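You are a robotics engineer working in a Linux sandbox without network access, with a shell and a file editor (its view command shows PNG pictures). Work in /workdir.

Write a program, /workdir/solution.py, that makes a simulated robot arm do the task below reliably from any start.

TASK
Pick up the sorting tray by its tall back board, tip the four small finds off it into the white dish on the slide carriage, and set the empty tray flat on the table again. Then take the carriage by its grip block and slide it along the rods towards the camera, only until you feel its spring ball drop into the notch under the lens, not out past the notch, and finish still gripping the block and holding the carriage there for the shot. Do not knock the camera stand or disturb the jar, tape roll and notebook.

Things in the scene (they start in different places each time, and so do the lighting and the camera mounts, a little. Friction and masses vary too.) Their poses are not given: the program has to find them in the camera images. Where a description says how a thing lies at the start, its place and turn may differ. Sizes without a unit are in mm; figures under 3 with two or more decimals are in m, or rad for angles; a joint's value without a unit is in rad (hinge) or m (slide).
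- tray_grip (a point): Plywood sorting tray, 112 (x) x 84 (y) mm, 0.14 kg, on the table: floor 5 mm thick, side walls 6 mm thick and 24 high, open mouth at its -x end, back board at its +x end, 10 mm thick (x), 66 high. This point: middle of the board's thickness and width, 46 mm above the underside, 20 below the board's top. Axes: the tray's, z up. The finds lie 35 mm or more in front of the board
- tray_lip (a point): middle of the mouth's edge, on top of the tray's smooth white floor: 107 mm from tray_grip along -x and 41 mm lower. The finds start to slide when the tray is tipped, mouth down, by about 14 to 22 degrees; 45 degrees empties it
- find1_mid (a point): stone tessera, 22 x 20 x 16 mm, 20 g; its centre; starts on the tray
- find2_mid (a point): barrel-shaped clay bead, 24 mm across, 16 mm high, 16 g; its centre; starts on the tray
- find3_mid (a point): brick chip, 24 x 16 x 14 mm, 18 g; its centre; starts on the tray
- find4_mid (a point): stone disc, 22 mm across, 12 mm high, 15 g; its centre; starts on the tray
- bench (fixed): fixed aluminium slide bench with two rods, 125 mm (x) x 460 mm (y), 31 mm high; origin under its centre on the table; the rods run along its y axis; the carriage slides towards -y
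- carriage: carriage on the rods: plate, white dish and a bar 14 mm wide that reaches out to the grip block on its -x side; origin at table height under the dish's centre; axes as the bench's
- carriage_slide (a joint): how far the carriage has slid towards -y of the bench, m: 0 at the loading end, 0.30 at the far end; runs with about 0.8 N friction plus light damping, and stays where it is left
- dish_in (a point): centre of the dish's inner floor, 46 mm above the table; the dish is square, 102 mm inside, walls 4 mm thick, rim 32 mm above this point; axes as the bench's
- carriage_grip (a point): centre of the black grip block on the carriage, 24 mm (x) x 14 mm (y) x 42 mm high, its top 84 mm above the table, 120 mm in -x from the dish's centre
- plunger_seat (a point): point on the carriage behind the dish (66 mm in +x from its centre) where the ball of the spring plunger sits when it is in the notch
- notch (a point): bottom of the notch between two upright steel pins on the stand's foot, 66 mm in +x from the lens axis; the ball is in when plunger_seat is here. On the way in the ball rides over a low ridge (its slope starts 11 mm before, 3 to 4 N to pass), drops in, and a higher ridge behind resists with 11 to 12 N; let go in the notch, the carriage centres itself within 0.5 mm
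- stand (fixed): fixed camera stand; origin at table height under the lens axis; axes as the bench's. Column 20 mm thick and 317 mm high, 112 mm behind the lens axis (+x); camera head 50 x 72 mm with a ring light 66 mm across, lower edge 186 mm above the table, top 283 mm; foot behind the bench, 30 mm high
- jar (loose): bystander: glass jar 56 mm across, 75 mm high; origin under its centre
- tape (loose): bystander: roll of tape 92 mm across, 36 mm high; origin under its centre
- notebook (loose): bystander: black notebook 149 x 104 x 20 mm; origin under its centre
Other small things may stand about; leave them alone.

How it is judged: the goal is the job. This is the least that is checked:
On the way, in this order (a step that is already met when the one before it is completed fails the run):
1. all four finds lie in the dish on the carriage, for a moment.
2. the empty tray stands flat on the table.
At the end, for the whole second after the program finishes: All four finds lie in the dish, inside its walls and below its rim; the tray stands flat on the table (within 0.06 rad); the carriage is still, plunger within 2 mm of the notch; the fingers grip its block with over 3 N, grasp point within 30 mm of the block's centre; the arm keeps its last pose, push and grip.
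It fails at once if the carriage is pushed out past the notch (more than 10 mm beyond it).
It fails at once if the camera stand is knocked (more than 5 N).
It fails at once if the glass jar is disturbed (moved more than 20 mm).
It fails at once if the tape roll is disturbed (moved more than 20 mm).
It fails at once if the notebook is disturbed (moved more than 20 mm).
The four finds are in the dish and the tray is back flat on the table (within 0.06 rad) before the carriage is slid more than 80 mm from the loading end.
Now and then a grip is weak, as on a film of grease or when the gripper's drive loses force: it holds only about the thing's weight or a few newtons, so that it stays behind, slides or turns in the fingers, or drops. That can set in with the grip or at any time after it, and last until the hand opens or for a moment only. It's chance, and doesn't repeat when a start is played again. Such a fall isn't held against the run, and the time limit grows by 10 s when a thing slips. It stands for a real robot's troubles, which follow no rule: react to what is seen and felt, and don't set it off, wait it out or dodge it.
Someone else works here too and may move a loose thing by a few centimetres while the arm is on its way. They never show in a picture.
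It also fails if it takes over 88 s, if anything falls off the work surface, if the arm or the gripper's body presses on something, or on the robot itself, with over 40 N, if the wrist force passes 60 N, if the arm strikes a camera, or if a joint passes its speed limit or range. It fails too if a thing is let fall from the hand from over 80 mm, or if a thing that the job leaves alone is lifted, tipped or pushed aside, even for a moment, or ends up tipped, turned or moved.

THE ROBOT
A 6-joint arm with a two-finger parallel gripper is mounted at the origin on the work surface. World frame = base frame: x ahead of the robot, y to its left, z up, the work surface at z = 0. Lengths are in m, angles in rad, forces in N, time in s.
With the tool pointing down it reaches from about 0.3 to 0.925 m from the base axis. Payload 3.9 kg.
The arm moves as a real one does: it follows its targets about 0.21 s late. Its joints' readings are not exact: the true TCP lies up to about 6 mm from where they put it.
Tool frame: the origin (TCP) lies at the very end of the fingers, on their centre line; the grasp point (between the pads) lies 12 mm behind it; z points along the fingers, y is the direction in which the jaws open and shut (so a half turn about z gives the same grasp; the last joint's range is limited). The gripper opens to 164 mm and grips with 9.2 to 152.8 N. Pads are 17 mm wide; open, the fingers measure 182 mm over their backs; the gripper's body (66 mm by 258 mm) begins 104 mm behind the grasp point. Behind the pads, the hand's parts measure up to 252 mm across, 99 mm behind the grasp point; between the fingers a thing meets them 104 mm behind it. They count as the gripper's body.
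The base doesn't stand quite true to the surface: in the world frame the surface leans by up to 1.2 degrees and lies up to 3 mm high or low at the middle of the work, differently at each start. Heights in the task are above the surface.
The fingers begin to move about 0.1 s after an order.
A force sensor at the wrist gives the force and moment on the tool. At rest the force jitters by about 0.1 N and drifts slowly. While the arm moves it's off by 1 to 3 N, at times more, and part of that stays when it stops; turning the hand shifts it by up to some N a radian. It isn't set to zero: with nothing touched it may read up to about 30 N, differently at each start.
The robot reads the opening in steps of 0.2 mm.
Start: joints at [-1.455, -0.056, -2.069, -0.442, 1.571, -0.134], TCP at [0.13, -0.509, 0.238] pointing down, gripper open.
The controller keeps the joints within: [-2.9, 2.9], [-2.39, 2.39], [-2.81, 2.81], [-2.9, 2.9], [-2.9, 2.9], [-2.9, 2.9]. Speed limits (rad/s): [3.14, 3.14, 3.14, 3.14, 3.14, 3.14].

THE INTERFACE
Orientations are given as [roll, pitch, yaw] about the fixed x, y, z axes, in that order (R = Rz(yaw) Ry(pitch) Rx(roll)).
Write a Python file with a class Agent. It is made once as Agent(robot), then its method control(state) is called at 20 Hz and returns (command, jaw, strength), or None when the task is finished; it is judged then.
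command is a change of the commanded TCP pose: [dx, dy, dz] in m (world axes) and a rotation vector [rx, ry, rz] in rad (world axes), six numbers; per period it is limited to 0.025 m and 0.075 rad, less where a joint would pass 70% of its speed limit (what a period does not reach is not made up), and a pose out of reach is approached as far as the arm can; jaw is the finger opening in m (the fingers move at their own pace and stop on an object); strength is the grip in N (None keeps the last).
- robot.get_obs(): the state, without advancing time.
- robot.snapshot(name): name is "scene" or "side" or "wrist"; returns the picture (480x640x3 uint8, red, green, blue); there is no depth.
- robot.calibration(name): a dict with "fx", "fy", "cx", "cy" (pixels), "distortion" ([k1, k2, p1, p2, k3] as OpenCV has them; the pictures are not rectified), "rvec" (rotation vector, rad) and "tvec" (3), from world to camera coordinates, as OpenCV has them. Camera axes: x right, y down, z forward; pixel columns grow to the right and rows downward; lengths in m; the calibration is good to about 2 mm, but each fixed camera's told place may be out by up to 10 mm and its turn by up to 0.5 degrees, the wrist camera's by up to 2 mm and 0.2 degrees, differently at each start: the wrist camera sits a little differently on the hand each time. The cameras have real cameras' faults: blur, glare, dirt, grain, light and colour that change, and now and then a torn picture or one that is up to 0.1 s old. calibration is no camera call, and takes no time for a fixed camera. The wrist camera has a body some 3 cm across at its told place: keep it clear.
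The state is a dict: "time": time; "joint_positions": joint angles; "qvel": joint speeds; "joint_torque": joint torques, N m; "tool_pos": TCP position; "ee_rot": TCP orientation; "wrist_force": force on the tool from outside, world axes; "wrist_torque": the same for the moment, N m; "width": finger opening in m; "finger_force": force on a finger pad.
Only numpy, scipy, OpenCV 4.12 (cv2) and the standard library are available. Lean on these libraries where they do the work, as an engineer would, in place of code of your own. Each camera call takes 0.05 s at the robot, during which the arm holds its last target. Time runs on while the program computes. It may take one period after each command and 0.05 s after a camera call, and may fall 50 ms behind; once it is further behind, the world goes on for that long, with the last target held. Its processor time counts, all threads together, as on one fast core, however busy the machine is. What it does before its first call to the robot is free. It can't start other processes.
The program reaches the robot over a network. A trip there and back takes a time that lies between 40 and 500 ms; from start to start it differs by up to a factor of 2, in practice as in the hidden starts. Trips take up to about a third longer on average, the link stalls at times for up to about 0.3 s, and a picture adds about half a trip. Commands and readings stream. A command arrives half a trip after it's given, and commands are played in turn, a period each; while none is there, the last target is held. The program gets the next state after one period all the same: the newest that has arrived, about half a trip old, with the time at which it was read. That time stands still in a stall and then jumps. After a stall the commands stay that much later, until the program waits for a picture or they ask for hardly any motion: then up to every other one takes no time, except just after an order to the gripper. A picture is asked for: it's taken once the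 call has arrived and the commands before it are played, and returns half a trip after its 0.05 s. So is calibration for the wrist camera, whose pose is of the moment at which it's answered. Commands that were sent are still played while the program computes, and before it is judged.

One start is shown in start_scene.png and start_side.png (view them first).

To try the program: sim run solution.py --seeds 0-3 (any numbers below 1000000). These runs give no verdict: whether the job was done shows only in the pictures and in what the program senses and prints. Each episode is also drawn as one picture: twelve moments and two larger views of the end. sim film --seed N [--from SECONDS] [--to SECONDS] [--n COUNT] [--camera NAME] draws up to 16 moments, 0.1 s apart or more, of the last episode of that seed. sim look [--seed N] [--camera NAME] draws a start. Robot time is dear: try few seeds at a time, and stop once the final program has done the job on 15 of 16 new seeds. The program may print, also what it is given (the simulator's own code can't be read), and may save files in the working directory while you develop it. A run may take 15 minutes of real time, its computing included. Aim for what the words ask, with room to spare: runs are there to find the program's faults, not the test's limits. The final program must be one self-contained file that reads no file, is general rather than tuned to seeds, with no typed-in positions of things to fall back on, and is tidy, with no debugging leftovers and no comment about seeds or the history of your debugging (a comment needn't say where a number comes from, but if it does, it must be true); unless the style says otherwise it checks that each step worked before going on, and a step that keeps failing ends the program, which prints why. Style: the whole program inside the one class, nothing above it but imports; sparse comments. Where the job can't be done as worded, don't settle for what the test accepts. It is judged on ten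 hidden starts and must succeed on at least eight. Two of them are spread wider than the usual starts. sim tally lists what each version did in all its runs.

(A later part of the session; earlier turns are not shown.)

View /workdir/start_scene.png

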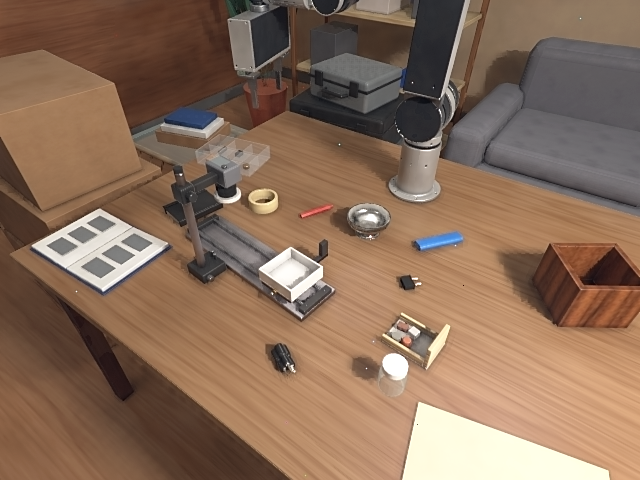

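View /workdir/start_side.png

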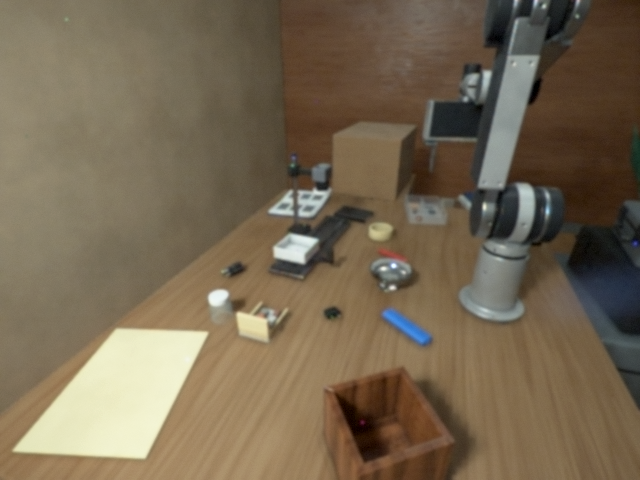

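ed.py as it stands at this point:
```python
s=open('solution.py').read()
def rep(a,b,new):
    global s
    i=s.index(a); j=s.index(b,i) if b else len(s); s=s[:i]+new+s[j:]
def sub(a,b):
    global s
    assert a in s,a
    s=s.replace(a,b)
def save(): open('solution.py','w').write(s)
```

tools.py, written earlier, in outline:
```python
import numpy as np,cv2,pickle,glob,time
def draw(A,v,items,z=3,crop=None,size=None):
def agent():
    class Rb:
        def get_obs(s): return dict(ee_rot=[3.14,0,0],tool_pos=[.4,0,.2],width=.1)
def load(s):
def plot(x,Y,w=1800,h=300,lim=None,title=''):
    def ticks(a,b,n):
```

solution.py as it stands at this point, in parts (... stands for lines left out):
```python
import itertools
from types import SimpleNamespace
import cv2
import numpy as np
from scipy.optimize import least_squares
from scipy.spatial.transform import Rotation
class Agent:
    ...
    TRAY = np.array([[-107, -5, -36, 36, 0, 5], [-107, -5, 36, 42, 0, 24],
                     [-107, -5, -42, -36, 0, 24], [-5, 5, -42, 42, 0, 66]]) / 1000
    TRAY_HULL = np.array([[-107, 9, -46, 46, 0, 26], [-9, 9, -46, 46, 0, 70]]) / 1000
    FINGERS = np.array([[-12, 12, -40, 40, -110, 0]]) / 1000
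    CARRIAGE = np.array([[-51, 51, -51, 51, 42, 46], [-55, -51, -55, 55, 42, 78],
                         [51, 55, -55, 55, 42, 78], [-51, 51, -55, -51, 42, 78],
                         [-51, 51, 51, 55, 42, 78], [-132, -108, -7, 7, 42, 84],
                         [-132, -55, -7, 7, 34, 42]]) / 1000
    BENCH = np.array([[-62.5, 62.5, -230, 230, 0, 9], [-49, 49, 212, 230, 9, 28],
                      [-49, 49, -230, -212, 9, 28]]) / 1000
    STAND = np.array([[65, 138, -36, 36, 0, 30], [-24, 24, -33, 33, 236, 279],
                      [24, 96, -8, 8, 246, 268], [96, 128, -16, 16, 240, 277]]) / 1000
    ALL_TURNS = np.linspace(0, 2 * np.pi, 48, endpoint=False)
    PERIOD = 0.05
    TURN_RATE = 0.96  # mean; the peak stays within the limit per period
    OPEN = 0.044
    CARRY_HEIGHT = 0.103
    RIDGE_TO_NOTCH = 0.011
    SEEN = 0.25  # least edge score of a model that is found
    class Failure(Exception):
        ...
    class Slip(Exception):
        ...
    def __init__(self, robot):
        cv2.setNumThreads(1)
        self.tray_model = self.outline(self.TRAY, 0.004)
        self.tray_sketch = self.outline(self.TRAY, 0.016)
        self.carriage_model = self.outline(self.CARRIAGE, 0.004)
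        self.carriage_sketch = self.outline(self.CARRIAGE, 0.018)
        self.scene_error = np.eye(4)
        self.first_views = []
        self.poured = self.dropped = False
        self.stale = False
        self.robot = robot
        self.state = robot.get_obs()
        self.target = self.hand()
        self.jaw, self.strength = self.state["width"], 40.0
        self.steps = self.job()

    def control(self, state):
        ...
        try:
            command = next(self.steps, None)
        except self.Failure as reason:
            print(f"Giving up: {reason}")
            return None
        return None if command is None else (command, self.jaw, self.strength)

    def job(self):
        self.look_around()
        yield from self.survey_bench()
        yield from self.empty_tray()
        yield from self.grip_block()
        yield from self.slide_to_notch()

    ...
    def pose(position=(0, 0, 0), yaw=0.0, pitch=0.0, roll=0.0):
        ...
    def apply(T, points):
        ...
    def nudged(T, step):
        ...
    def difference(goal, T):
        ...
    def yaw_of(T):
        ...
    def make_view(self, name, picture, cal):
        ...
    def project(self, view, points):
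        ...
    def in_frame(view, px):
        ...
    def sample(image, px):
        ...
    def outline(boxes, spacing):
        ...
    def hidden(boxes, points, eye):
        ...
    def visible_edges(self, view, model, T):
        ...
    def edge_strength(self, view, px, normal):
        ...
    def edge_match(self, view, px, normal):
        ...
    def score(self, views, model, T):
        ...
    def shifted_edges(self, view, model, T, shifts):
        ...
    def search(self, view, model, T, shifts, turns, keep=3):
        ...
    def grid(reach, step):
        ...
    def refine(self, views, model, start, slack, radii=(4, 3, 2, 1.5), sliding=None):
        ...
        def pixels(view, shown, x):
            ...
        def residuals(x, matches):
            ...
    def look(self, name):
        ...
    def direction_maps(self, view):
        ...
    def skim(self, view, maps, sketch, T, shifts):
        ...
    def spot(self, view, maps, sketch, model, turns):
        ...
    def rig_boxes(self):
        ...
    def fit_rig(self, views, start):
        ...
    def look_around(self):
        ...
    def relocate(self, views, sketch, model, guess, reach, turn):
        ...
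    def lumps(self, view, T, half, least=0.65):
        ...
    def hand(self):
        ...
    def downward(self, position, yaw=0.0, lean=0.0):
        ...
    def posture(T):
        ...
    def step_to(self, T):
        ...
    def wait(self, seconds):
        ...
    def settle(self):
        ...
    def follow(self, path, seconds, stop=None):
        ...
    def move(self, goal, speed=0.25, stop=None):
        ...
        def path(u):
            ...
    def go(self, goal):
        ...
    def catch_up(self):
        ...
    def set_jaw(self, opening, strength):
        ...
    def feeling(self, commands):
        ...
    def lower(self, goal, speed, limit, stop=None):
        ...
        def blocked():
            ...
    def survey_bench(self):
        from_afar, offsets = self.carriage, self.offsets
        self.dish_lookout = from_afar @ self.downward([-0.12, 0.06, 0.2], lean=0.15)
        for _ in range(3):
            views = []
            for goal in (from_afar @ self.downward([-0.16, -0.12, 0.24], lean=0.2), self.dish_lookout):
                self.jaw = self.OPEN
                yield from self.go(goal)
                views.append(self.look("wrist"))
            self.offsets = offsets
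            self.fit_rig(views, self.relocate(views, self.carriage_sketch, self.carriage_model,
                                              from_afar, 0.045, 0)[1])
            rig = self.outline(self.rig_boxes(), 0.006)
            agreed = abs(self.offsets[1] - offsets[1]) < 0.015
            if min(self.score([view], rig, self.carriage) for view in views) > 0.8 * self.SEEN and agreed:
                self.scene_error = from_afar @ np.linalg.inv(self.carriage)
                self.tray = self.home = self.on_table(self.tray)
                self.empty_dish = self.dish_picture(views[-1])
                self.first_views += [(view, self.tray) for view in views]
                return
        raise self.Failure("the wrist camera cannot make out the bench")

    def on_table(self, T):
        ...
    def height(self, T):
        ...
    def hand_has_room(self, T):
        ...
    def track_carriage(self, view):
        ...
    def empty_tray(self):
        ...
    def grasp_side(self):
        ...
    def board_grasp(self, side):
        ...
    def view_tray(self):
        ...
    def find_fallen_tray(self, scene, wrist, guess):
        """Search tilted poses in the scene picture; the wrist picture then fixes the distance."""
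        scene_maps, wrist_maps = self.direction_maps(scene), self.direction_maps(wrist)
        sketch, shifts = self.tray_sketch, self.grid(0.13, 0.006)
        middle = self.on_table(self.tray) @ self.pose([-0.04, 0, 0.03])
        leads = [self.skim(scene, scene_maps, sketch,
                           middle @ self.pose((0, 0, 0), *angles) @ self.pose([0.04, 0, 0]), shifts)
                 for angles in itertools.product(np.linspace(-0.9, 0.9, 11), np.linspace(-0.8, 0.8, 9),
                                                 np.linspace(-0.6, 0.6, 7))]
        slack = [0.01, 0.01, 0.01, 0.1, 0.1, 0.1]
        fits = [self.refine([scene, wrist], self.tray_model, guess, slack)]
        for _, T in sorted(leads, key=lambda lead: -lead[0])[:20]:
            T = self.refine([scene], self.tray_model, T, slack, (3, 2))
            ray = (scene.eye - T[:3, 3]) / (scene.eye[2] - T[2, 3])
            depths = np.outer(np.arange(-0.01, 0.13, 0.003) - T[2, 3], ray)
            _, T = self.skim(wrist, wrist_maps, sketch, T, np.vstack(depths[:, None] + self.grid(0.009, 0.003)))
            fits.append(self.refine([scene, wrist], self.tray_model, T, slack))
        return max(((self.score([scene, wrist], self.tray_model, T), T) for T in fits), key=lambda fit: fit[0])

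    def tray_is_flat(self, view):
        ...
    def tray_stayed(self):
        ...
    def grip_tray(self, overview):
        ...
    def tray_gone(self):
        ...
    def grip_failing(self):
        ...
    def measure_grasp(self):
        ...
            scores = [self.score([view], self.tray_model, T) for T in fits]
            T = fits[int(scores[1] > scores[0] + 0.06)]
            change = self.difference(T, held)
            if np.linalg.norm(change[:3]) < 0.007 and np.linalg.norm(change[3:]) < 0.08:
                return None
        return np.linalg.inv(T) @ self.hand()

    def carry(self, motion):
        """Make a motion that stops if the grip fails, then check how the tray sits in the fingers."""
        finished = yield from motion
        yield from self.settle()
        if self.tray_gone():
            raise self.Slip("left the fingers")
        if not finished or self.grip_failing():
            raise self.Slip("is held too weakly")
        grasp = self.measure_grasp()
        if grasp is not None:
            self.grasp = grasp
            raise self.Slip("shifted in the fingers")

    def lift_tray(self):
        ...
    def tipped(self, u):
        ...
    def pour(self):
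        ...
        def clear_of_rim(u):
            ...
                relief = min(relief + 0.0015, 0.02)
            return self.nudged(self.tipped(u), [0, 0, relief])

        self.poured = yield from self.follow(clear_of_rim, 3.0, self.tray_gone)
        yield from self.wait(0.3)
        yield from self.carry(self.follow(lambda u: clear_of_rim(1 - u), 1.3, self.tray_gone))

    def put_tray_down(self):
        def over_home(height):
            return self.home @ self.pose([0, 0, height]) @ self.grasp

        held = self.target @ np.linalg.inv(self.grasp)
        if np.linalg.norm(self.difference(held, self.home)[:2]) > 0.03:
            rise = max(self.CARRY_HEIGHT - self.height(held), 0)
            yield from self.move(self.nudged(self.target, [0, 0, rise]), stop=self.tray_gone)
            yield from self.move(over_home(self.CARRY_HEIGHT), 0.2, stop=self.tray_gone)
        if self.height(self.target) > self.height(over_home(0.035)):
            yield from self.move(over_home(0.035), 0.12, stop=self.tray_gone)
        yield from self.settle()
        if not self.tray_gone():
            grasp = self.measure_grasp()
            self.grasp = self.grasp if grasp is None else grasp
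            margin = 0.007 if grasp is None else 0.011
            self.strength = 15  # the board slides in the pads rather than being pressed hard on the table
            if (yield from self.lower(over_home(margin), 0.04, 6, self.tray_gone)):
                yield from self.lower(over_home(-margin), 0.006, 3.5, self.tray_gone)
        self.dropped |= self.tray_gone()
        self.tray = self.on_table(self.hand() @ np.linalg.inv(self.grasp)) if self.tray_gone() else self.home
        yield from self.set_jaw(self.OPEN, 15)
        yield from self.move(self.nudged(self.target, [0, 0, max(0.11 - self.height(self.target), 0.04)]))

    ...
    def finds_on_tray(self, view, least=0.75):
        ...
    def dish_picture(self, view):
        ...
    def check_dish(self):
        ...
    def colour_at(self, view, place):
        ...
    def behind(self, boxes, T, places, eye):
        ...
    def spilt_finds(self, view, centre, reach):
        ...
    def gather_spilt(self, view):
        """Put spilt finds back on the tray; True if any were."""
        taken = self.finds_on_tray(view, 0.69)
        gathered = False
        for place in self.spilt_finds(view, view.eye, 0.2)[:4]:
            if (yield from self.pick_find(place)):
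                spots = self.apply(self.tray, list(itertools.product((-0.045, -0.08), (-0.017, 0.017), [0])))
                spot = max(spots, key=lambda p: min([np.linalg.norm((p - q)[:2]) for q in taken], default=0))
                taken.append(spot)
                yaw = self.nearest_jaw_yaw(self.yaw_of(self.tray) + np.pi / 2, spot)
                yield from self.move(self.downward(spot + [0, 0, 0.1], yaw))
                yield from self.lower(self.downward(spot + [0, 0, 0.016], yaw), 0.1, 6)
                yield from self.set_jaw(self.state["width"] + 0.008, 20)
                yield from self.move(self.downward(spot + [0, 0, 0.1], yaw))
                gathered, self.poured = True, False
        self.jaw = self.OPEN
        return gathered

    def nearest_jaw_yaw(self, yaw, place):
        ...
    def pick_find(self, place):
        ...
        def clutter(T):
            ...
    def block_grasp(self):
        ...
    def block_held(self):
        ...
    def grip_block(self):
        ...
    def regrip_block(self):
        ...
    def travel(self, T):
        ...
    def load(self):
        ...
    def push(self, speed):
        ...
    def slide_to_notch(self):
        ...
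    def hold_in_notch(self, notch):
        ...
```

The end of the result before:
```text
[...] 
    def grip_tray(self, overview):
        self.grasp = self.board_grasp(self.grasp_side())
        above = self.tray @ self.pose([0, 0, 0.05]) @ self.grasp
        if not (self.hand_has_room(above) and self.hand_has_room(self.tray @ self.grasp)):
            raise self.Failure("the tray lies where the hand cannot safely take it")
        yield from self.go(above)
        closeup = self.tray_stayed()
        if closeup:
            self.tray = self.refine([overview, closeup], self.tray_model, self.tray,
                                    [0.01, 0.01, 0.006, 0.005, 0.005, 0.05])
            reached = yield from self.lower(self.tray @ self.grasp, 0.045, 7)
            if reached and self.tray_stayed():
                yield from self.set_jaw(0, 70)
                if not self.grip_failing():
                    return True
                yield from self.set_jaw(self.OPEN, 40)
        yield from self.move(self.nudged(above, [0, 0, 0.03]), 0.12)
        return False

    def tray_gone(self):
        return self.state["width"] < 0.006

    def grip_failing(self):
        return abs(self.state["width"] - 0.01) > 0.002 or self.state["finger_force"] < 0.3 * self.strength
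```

```bash
cd /workdir; cp noted.py solution.py; python3 - <<'E'
from ed import *
sub("    def job(self):\n        self.look_around()\n","    def job(self):\n")
rep("        from_afar, offsets = self.carriage, self.offsets","            views = []",'''        self.jaw = self.OPEN
        for _ in range(3):
            self.look_around()
            from_afar, offsets = self.carriage, self.offsets
            self.dish_lookout = from_afar @ self.downward([-0.12, 0.06, 0.2], lean=0.15)
''')
sub("                self.jaw = self.OPEN\n                yield from self.go(goal)","                yield from self.go(goal)")
sub("            self.offsets = offsets\n","")
sub("for view in views) > 0.8 * self.SEEN and agreed","for view in views) > self.SEEN and agreed")
sub("            _, T = self.skim(wrist, wrist_maps, sketch, T, np.vstack(depths[:, None] + self.grid(0.009, 0.003)))","            along_ray = np.vstack(depths[:, None] + self.grid(0.009, 0.003))\n            _, T = self.skim(wrist, wrist_maps, sketch, T, along_ray)")
save()
E
cp solution.py noted.py; grep -v -E '^\s*(self\.note\(|self\.dbg =)' noted.py > solution.py; grep -n -E "note|dbg" solution.py; sim run solution.py --seeds 1000-1003 | tee f.log | grep -v drawn;  sim run solution.py --seeds 1004-1007 | tee -a f.log | grep -v drawn
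```

```text
seed 1000: ran (52.7 s, 2.98 s of it while the program computed)
  peaks (forces smoothed over 0.04 s; joint_speed as a share of its limit): {'wrist_N': 19.5, 'joint_speed': 0.59}
  printed:
    The carriage is held in the notch
seed 1001: ran (50.89 s, 2.72 s of it while the program computed)
  peaks (forces smoothed over 0.04 s; joint_speed as a share of its limit): {'wrist_N': 16.03, 'joint_speed': 0.59}
  printed:
    The carriage is held in the notch
seed 1002: ran (52.03 s, 2.92 s of it while the program computed)
  peaks (forces smoothed over 0.04 s; joint_speed as a share of its limit): {'wrist_N': 17.65, 'joint_speed': 0.51}
  printed:
    The carriage is held in the notch
seed 1003: ran (50.36 s, 3.02 s of it while the program computed)
  peaks (forces smoothed over 0.04 s; joint_speed as a share of its limit): {'wrist_N': 20.08, 'joint_speed': 0.53}
  printed:
    The carriage is held in the notch
4 run
seed 1004: ran (52.44 s, 3.08 s of it while the program computed)
  peaks (forces smoothed over 0.04 s; joint_speed as a share of its limit): {'wrist_N': 21.62, 'joint_speed': 0.53}
  printed:
    The carriage is held in the notch
seed 1005: ran (50.05 s, 3.09 s of it while the program computed)
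  peaks (forces smoothed over 0.04 s; joint_speed as a share of its limit): {'wrist_N': 22.19, 'joint_speed': 0.53}
  printed:
    The carriage is held in the notch
seed 1006: ran (63.98 s, 3.41 s of it while the program computed)
  peaks (forces smoothed over 0.04 s; joint_speed as a share of its limit): {'wrist_N': 21.21, 'joint_speed': 0.5}
  printed:
    The tray is held too weakly
    The carriage is held in the notch
seed 1007: ran (77.31 s, 3.84 s of it while the program computed)
  peaks (forces smoothed over 0.04 s; joint_speed as a share of its limit): {'wrist_N': 17.73, 'joint_speed': 0.54}
  printed:
    The tray is held too weakly
    The tray is held too weakly
    The carriage is held in the notch
4 run
```

```bash
cd /workdir; cat > ver.py <<'E'
import re,subprocess,sys,glob,os
from tools import *
T=dict(re.findall(r'seed (\d+): ran \(([\d.]+)',open('f.log').read())); I=[]
for s in sys.argv[1:]:
    t=float(T[s]); o=subprocess.run(f'sim film --seed {s} --from {t-16.5} --to {t-15.5} --n 2 --camera wrist',shell=True,capture_output=True,text=True).stdout
    a=cv2.imread(re.search(r'/workdir\S+png',o)[0]); e=cv2.imread(max(glob.glob(f'pics/film_*_{s}.png'),key=lambda f:cv2.imread(f).shape[0]))[675:]
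    a=a[:,:a.shape[1]//2] if a.shape[1]>a.shape[0]*2 else a
    im=np.hstack([cv2.resize(a,(600,450))[:330,130:470],e[:330,170:440],e[60:390,680:1080]]); cv2.putText(im,s,(5,320),0,.8,(0,255,0),2); I.append(im)
cv2.imwrite('n.png',sheet(I,2))
E
python3 ver.py $(seq 1000 1007)
```

View /workdir/n.png

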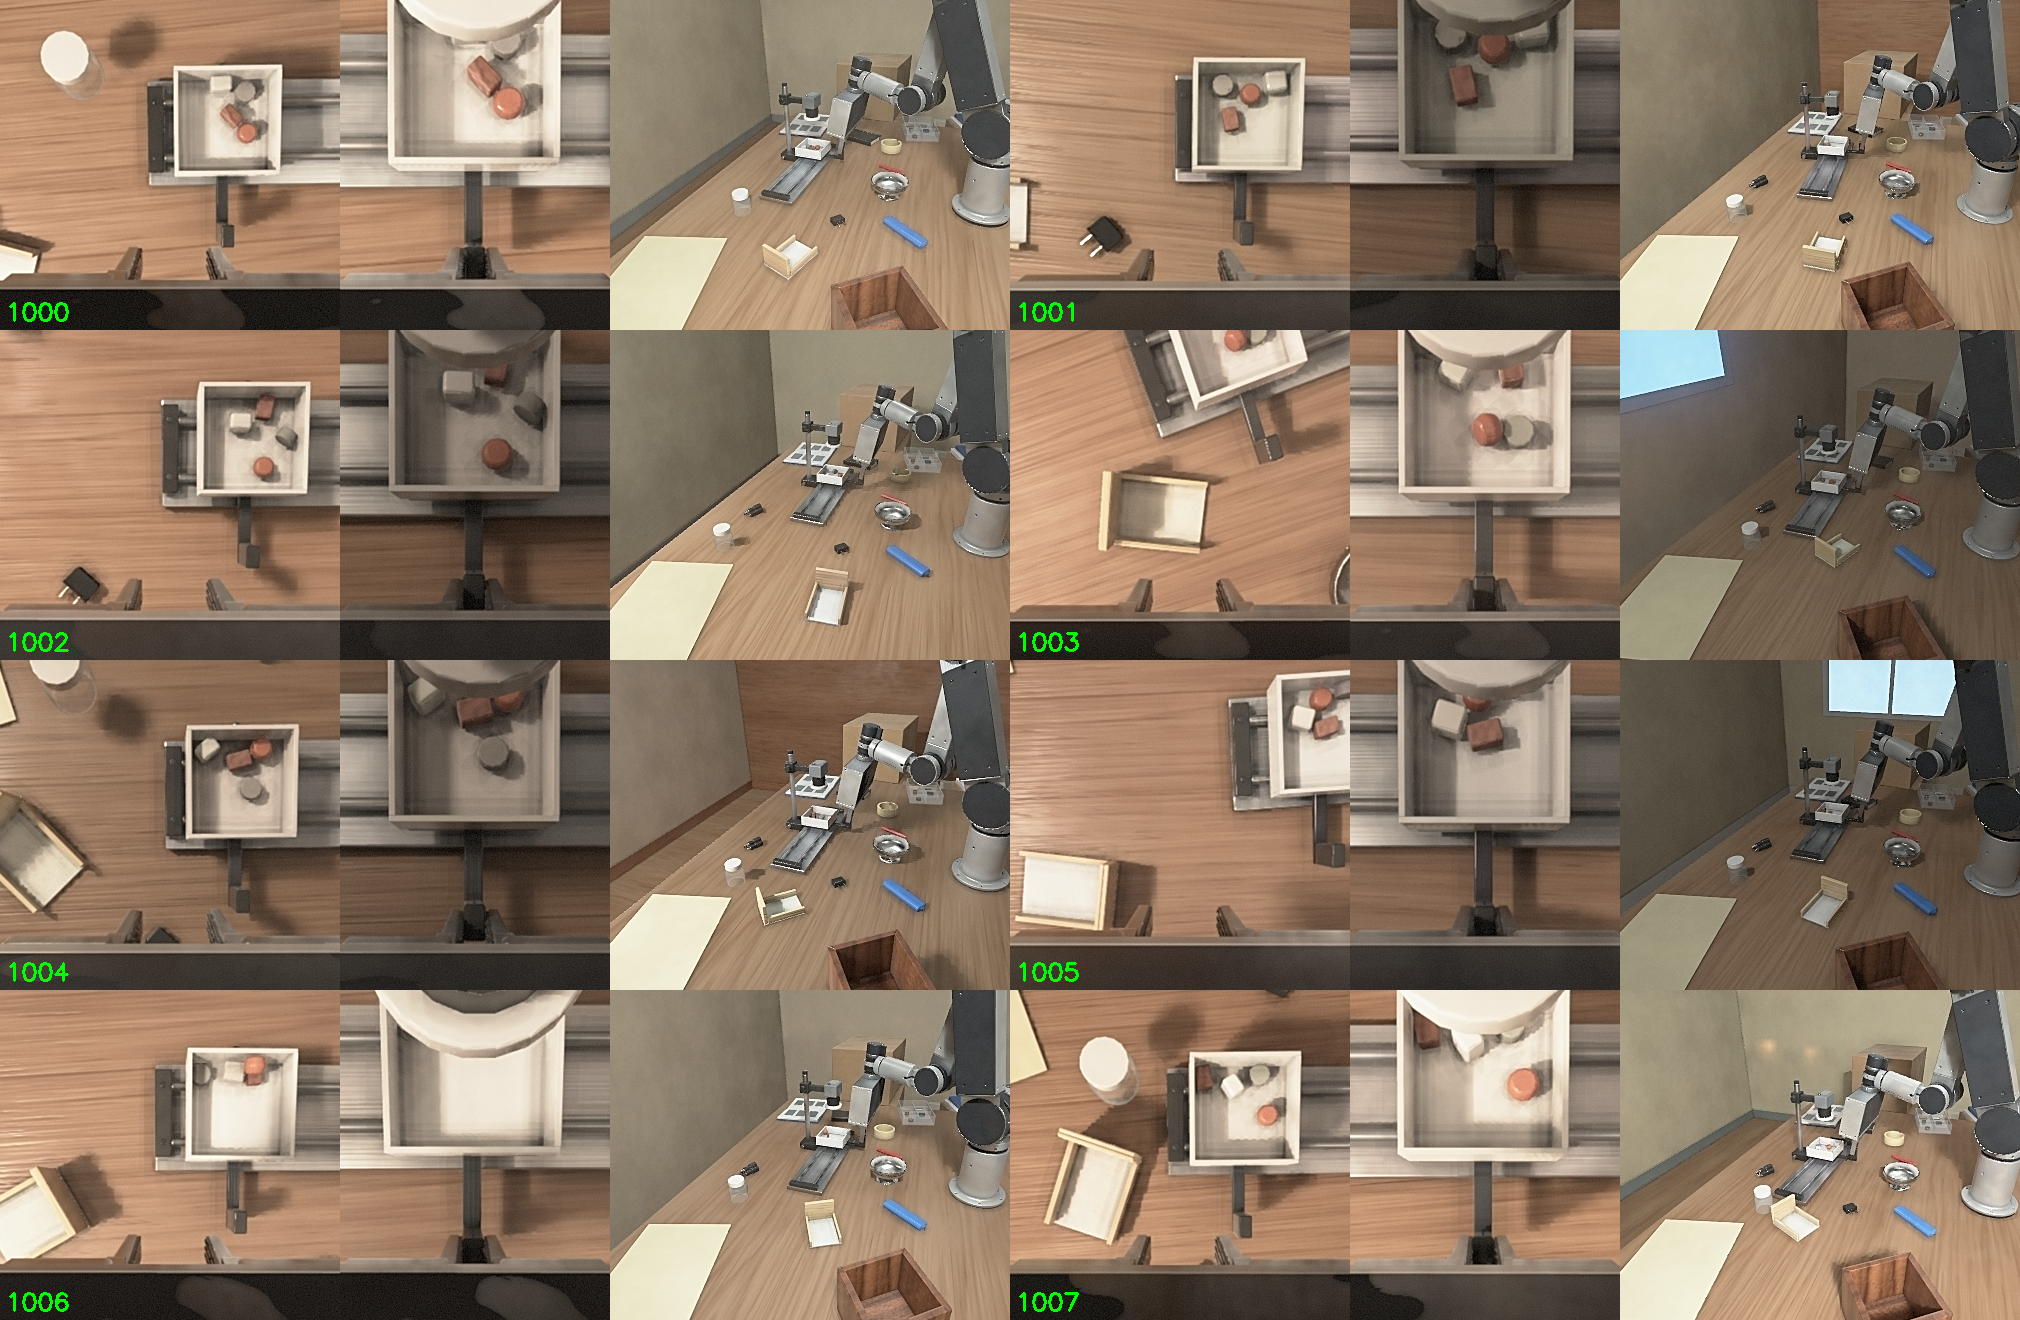

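```bash
cd /workdir; g(){ sim film "$@" | grep -o '/workdir.*png'; }; a=$(g --seed 1006 --from 49.5 --to 49.6 --n 1 --camera wrist); b=$(g --seed 1005 --from 35.5 --to 35.6 --n 1 --camera wrist); c=$(g --seed 1006 --from 45 --to 45.1 --n 1 --camera scene); d=$(g --seed 1006 --from 45 --to 45.1 --n 1 --camera side);  cp $(g --seed 1006 --from 32.8 --to 35.8 --n 16 --camera wrist) o.png; python3 -c "
from tools import *
I=[cv2.resize(cv2.imread(f),(640,480)) if 0 else cv2.imread(f) for f in '$a $b $c $d'.split()]; print([i.shape for i in I]); cv2.imwrite('n.png',cv2.resize(sheet([i[:int(i.shape[0]*.75),int(i.shape[0]*.3):int(i.shape[0]*1.05)] for i in I],2),None,fx=2.5,fy=2.5,interpolation=cv2.INTER_CUBIC))"
```

View /workdir/n.png

View /workdir/o.png

```text
[(450, 1200, 3), (450, 1200, 3), (450, 1200, 3), (450, 1200, 3)]
```

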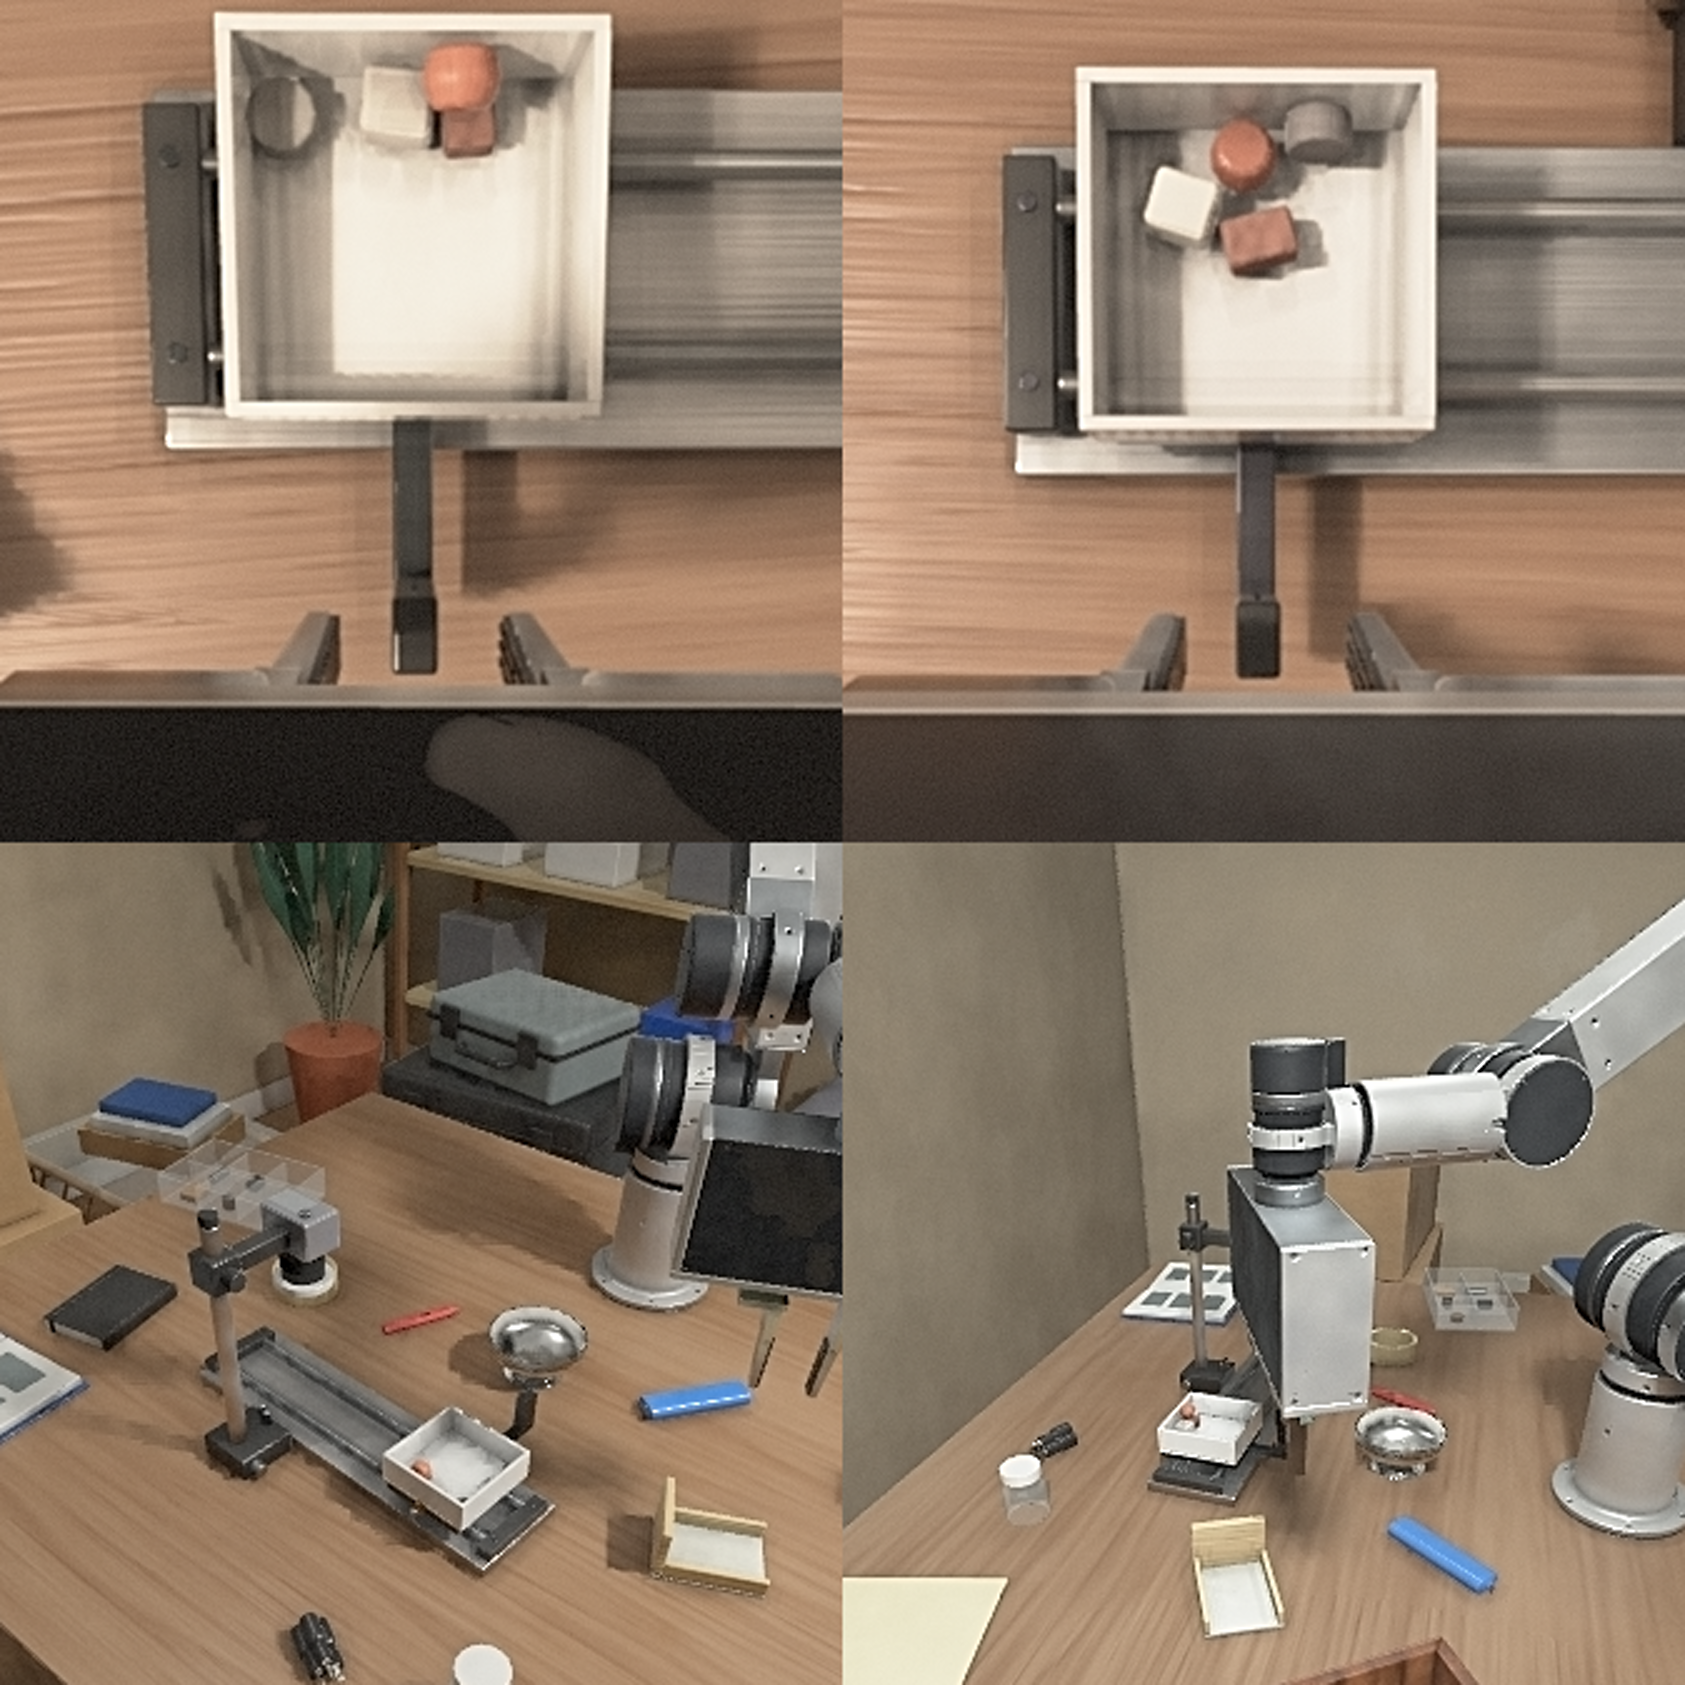

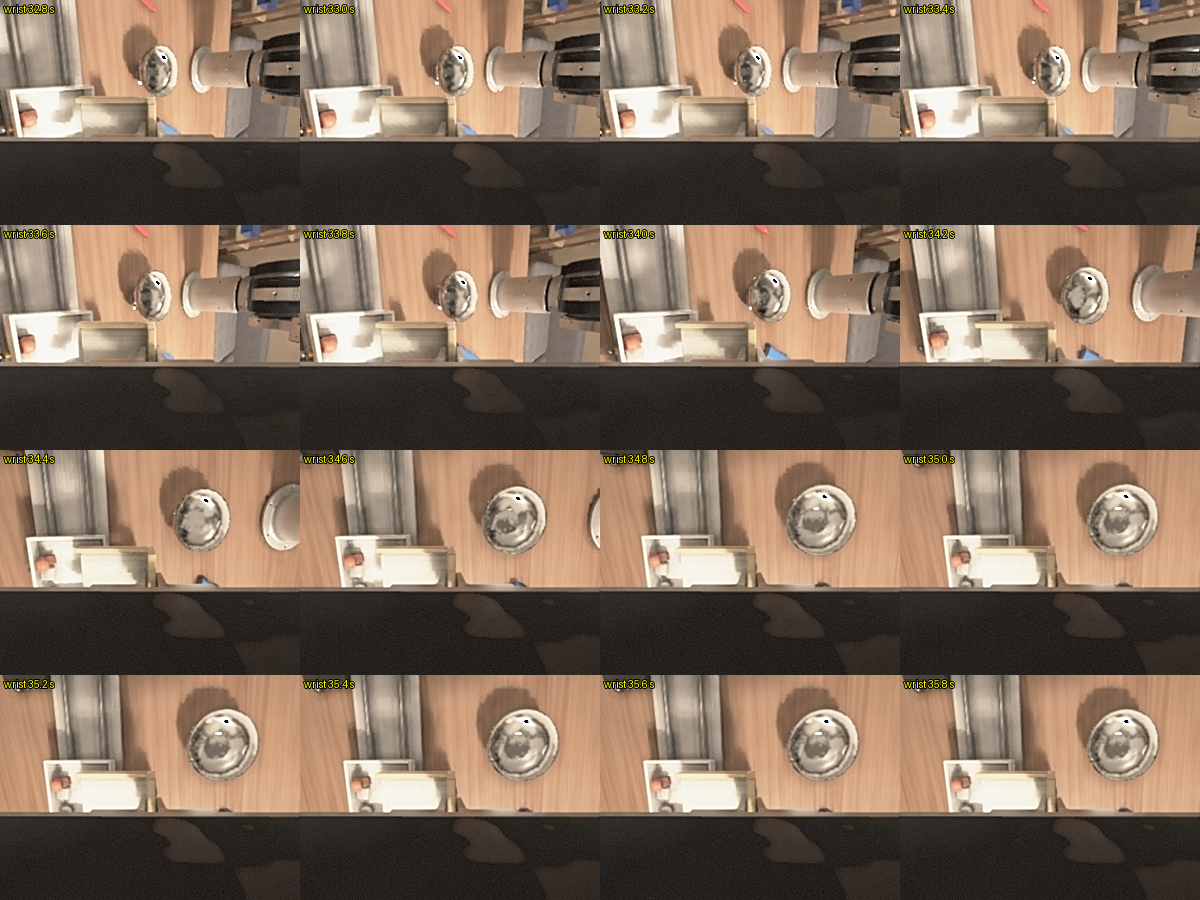

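```bash
cd /workdir; cp noted.py solution.py; python3 - <<'E'
from ed import *
rep("    def carry(","    def put_tray_down(",'''    def check_hold(self):
        yield from self.settle()
        if self.tray_gone():
            raise self.Slip("left the fingers")
        if self.grip_failing():
            raise self.Slip("is held too weakly")
        grasp = self.measure_grasp()
        if grasp is not None:
            self.grasp = grasp
            raise self.Slip("shifted in the fingers")

    def carry(self, goal, speed):
        for _ in range(2):
            arrived = yield from self.move(goal, speed, self.grip_failing)
            yield from self.check_hold()
            if arrived:
                return
            print("The grip on the tray faltered, but the tray is still in place")
        raise self.Slip("is not held steadily")

    def lift_tray(self):
        yield from self.carry(self.nudged(self.target, [0, 0, 0.02]), 0.04)
        height = max(self.CARRY_HEIGHT, self.height(self.tray) + 0.04)
        yield from self.carry(self.on_table(self.tray) @ self.pose([0, 0, height]) @ self.grasp, 0.1)

    def tipped(self, angle):
        """Hand pose with the lip over the dish; the lip draws back so that the finds don't pile up."""
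        x = np.interp(angle, [0.24, 0.46], [-0.022, -0.038])
        z = np.interp(angle, [0, 0.25], [self.CARRY_HEIGHT, 0.082])
        return self.carriage @ self.pose([x, 0, z], np.pi, -angle) @ self.pose([0.107, 0, 0]) @ self.grasp

    def pour(self):
        self.track_carriage(self.look("scene"))
        yield from self.carry(self.tipped(0), 0.16)
        yield from self.catch_up()
        rest, relief = self.state["wrist_force"][2], 0.0

        def clear_of_rim(angle):
            nonlocal relief
            if self.state["wrist_force"][2] - rest > 6:
                relief = min(relief + 0.0015, 0.02)
            return self.nudged(self.tipped(angle), [0, 0, relief])

        def tip(start, end, seconds):
            return self.follow(lambda u: clear_of_rim(start + u * (end - start)), seconds, self.tray_gone)

        yield from tip(0, 0.22, 0.7)
        yield from tip(0.22, 0.5, 2.6)
        self.poured = yield from tip(0.5, 0.85, 0.9)
        yield from self.wait(0.4)
        yield from tip(0.85, 0, 1.4)
        yield from self.check_hold()

''')
save()
E
cp solution.py noted.py; grep -v -E '^\s*(self\.note\(|self\.dbg =)' noted.py > solution.py; sim run solution.py --seeds 1006 | tee f.log | grep -v drawn;  sim run solution.py --seeds 2000-2004 | tee -a f.log | grep -v drawn; sed -i 's/t-16.5/t-14.9/; s/t-15.5/t-14/; s/key=lambda f:cv2.imread(f).shape\[0\]/key=lambda f:(cv2.imread(f).shape[0],os.path.getmtime(f))/' ver.py; python3 ver.py 1006 $(seq 2000 2004)
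```

View /workdir/n.png

```text
seed 1006: ran (54.84 s, 2.76 s of it while the program computed)
  peaks (forces smoothed over 0.04 s; joint_speed as a share of its limit): {'wrist_N': 20.87, 'joint_speed': 0.46}
  printed:
    The carriage is held in the notch
1 run
seed 2000: ran (65.38 s, 3.5 s of it while the program computed)
  peaks (forces smoothed over 0.04 s; joint_speed as a share of its limit): {'wrist_N': 15.81, 'joint_speed': 0.58}
  printed:
    The tray is held too weakly
    The carriage is held in the notch
seed 2001: ran (62.19 s, 3.2 s of it while the program computed)
  peaks (forces smoothed over 0.04 s; joint_speed as a share of its limit): {'wrist_N': 18.29, 'joint_speed': 0.48}
  printed:
    The carriage is held in the notch
seed 2002: ran (53.04 s, 2.81 s of it while the program computed)
  peaks (forces smoothed over 0.04 s; joint_speed as a share of its limit): {'wrist_N': 12.26, 'joint_speed': 0.47}
  printed:
    The carriage is held in the notch
seed 2003: ran (53.11 s, 2.82 s of it while the program computed)
  peaks (forces smoothed over 0.04 s; joint_speed as a share of its limit): {'wrist_N': 16.19, 'joint_speed': 0.48}
  printed:
    The carriage is held in the notch
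seed 2004: ran (52.09 s, 3.0 s of it while the program computed)
  peaks (forces smoothed over 0.04 s; joint_speed as a share of its limit): {'wrist_N': 21.38, 'joint_speed': 0.49}
  printed:
    The carriage is held in the notch
5 run
```

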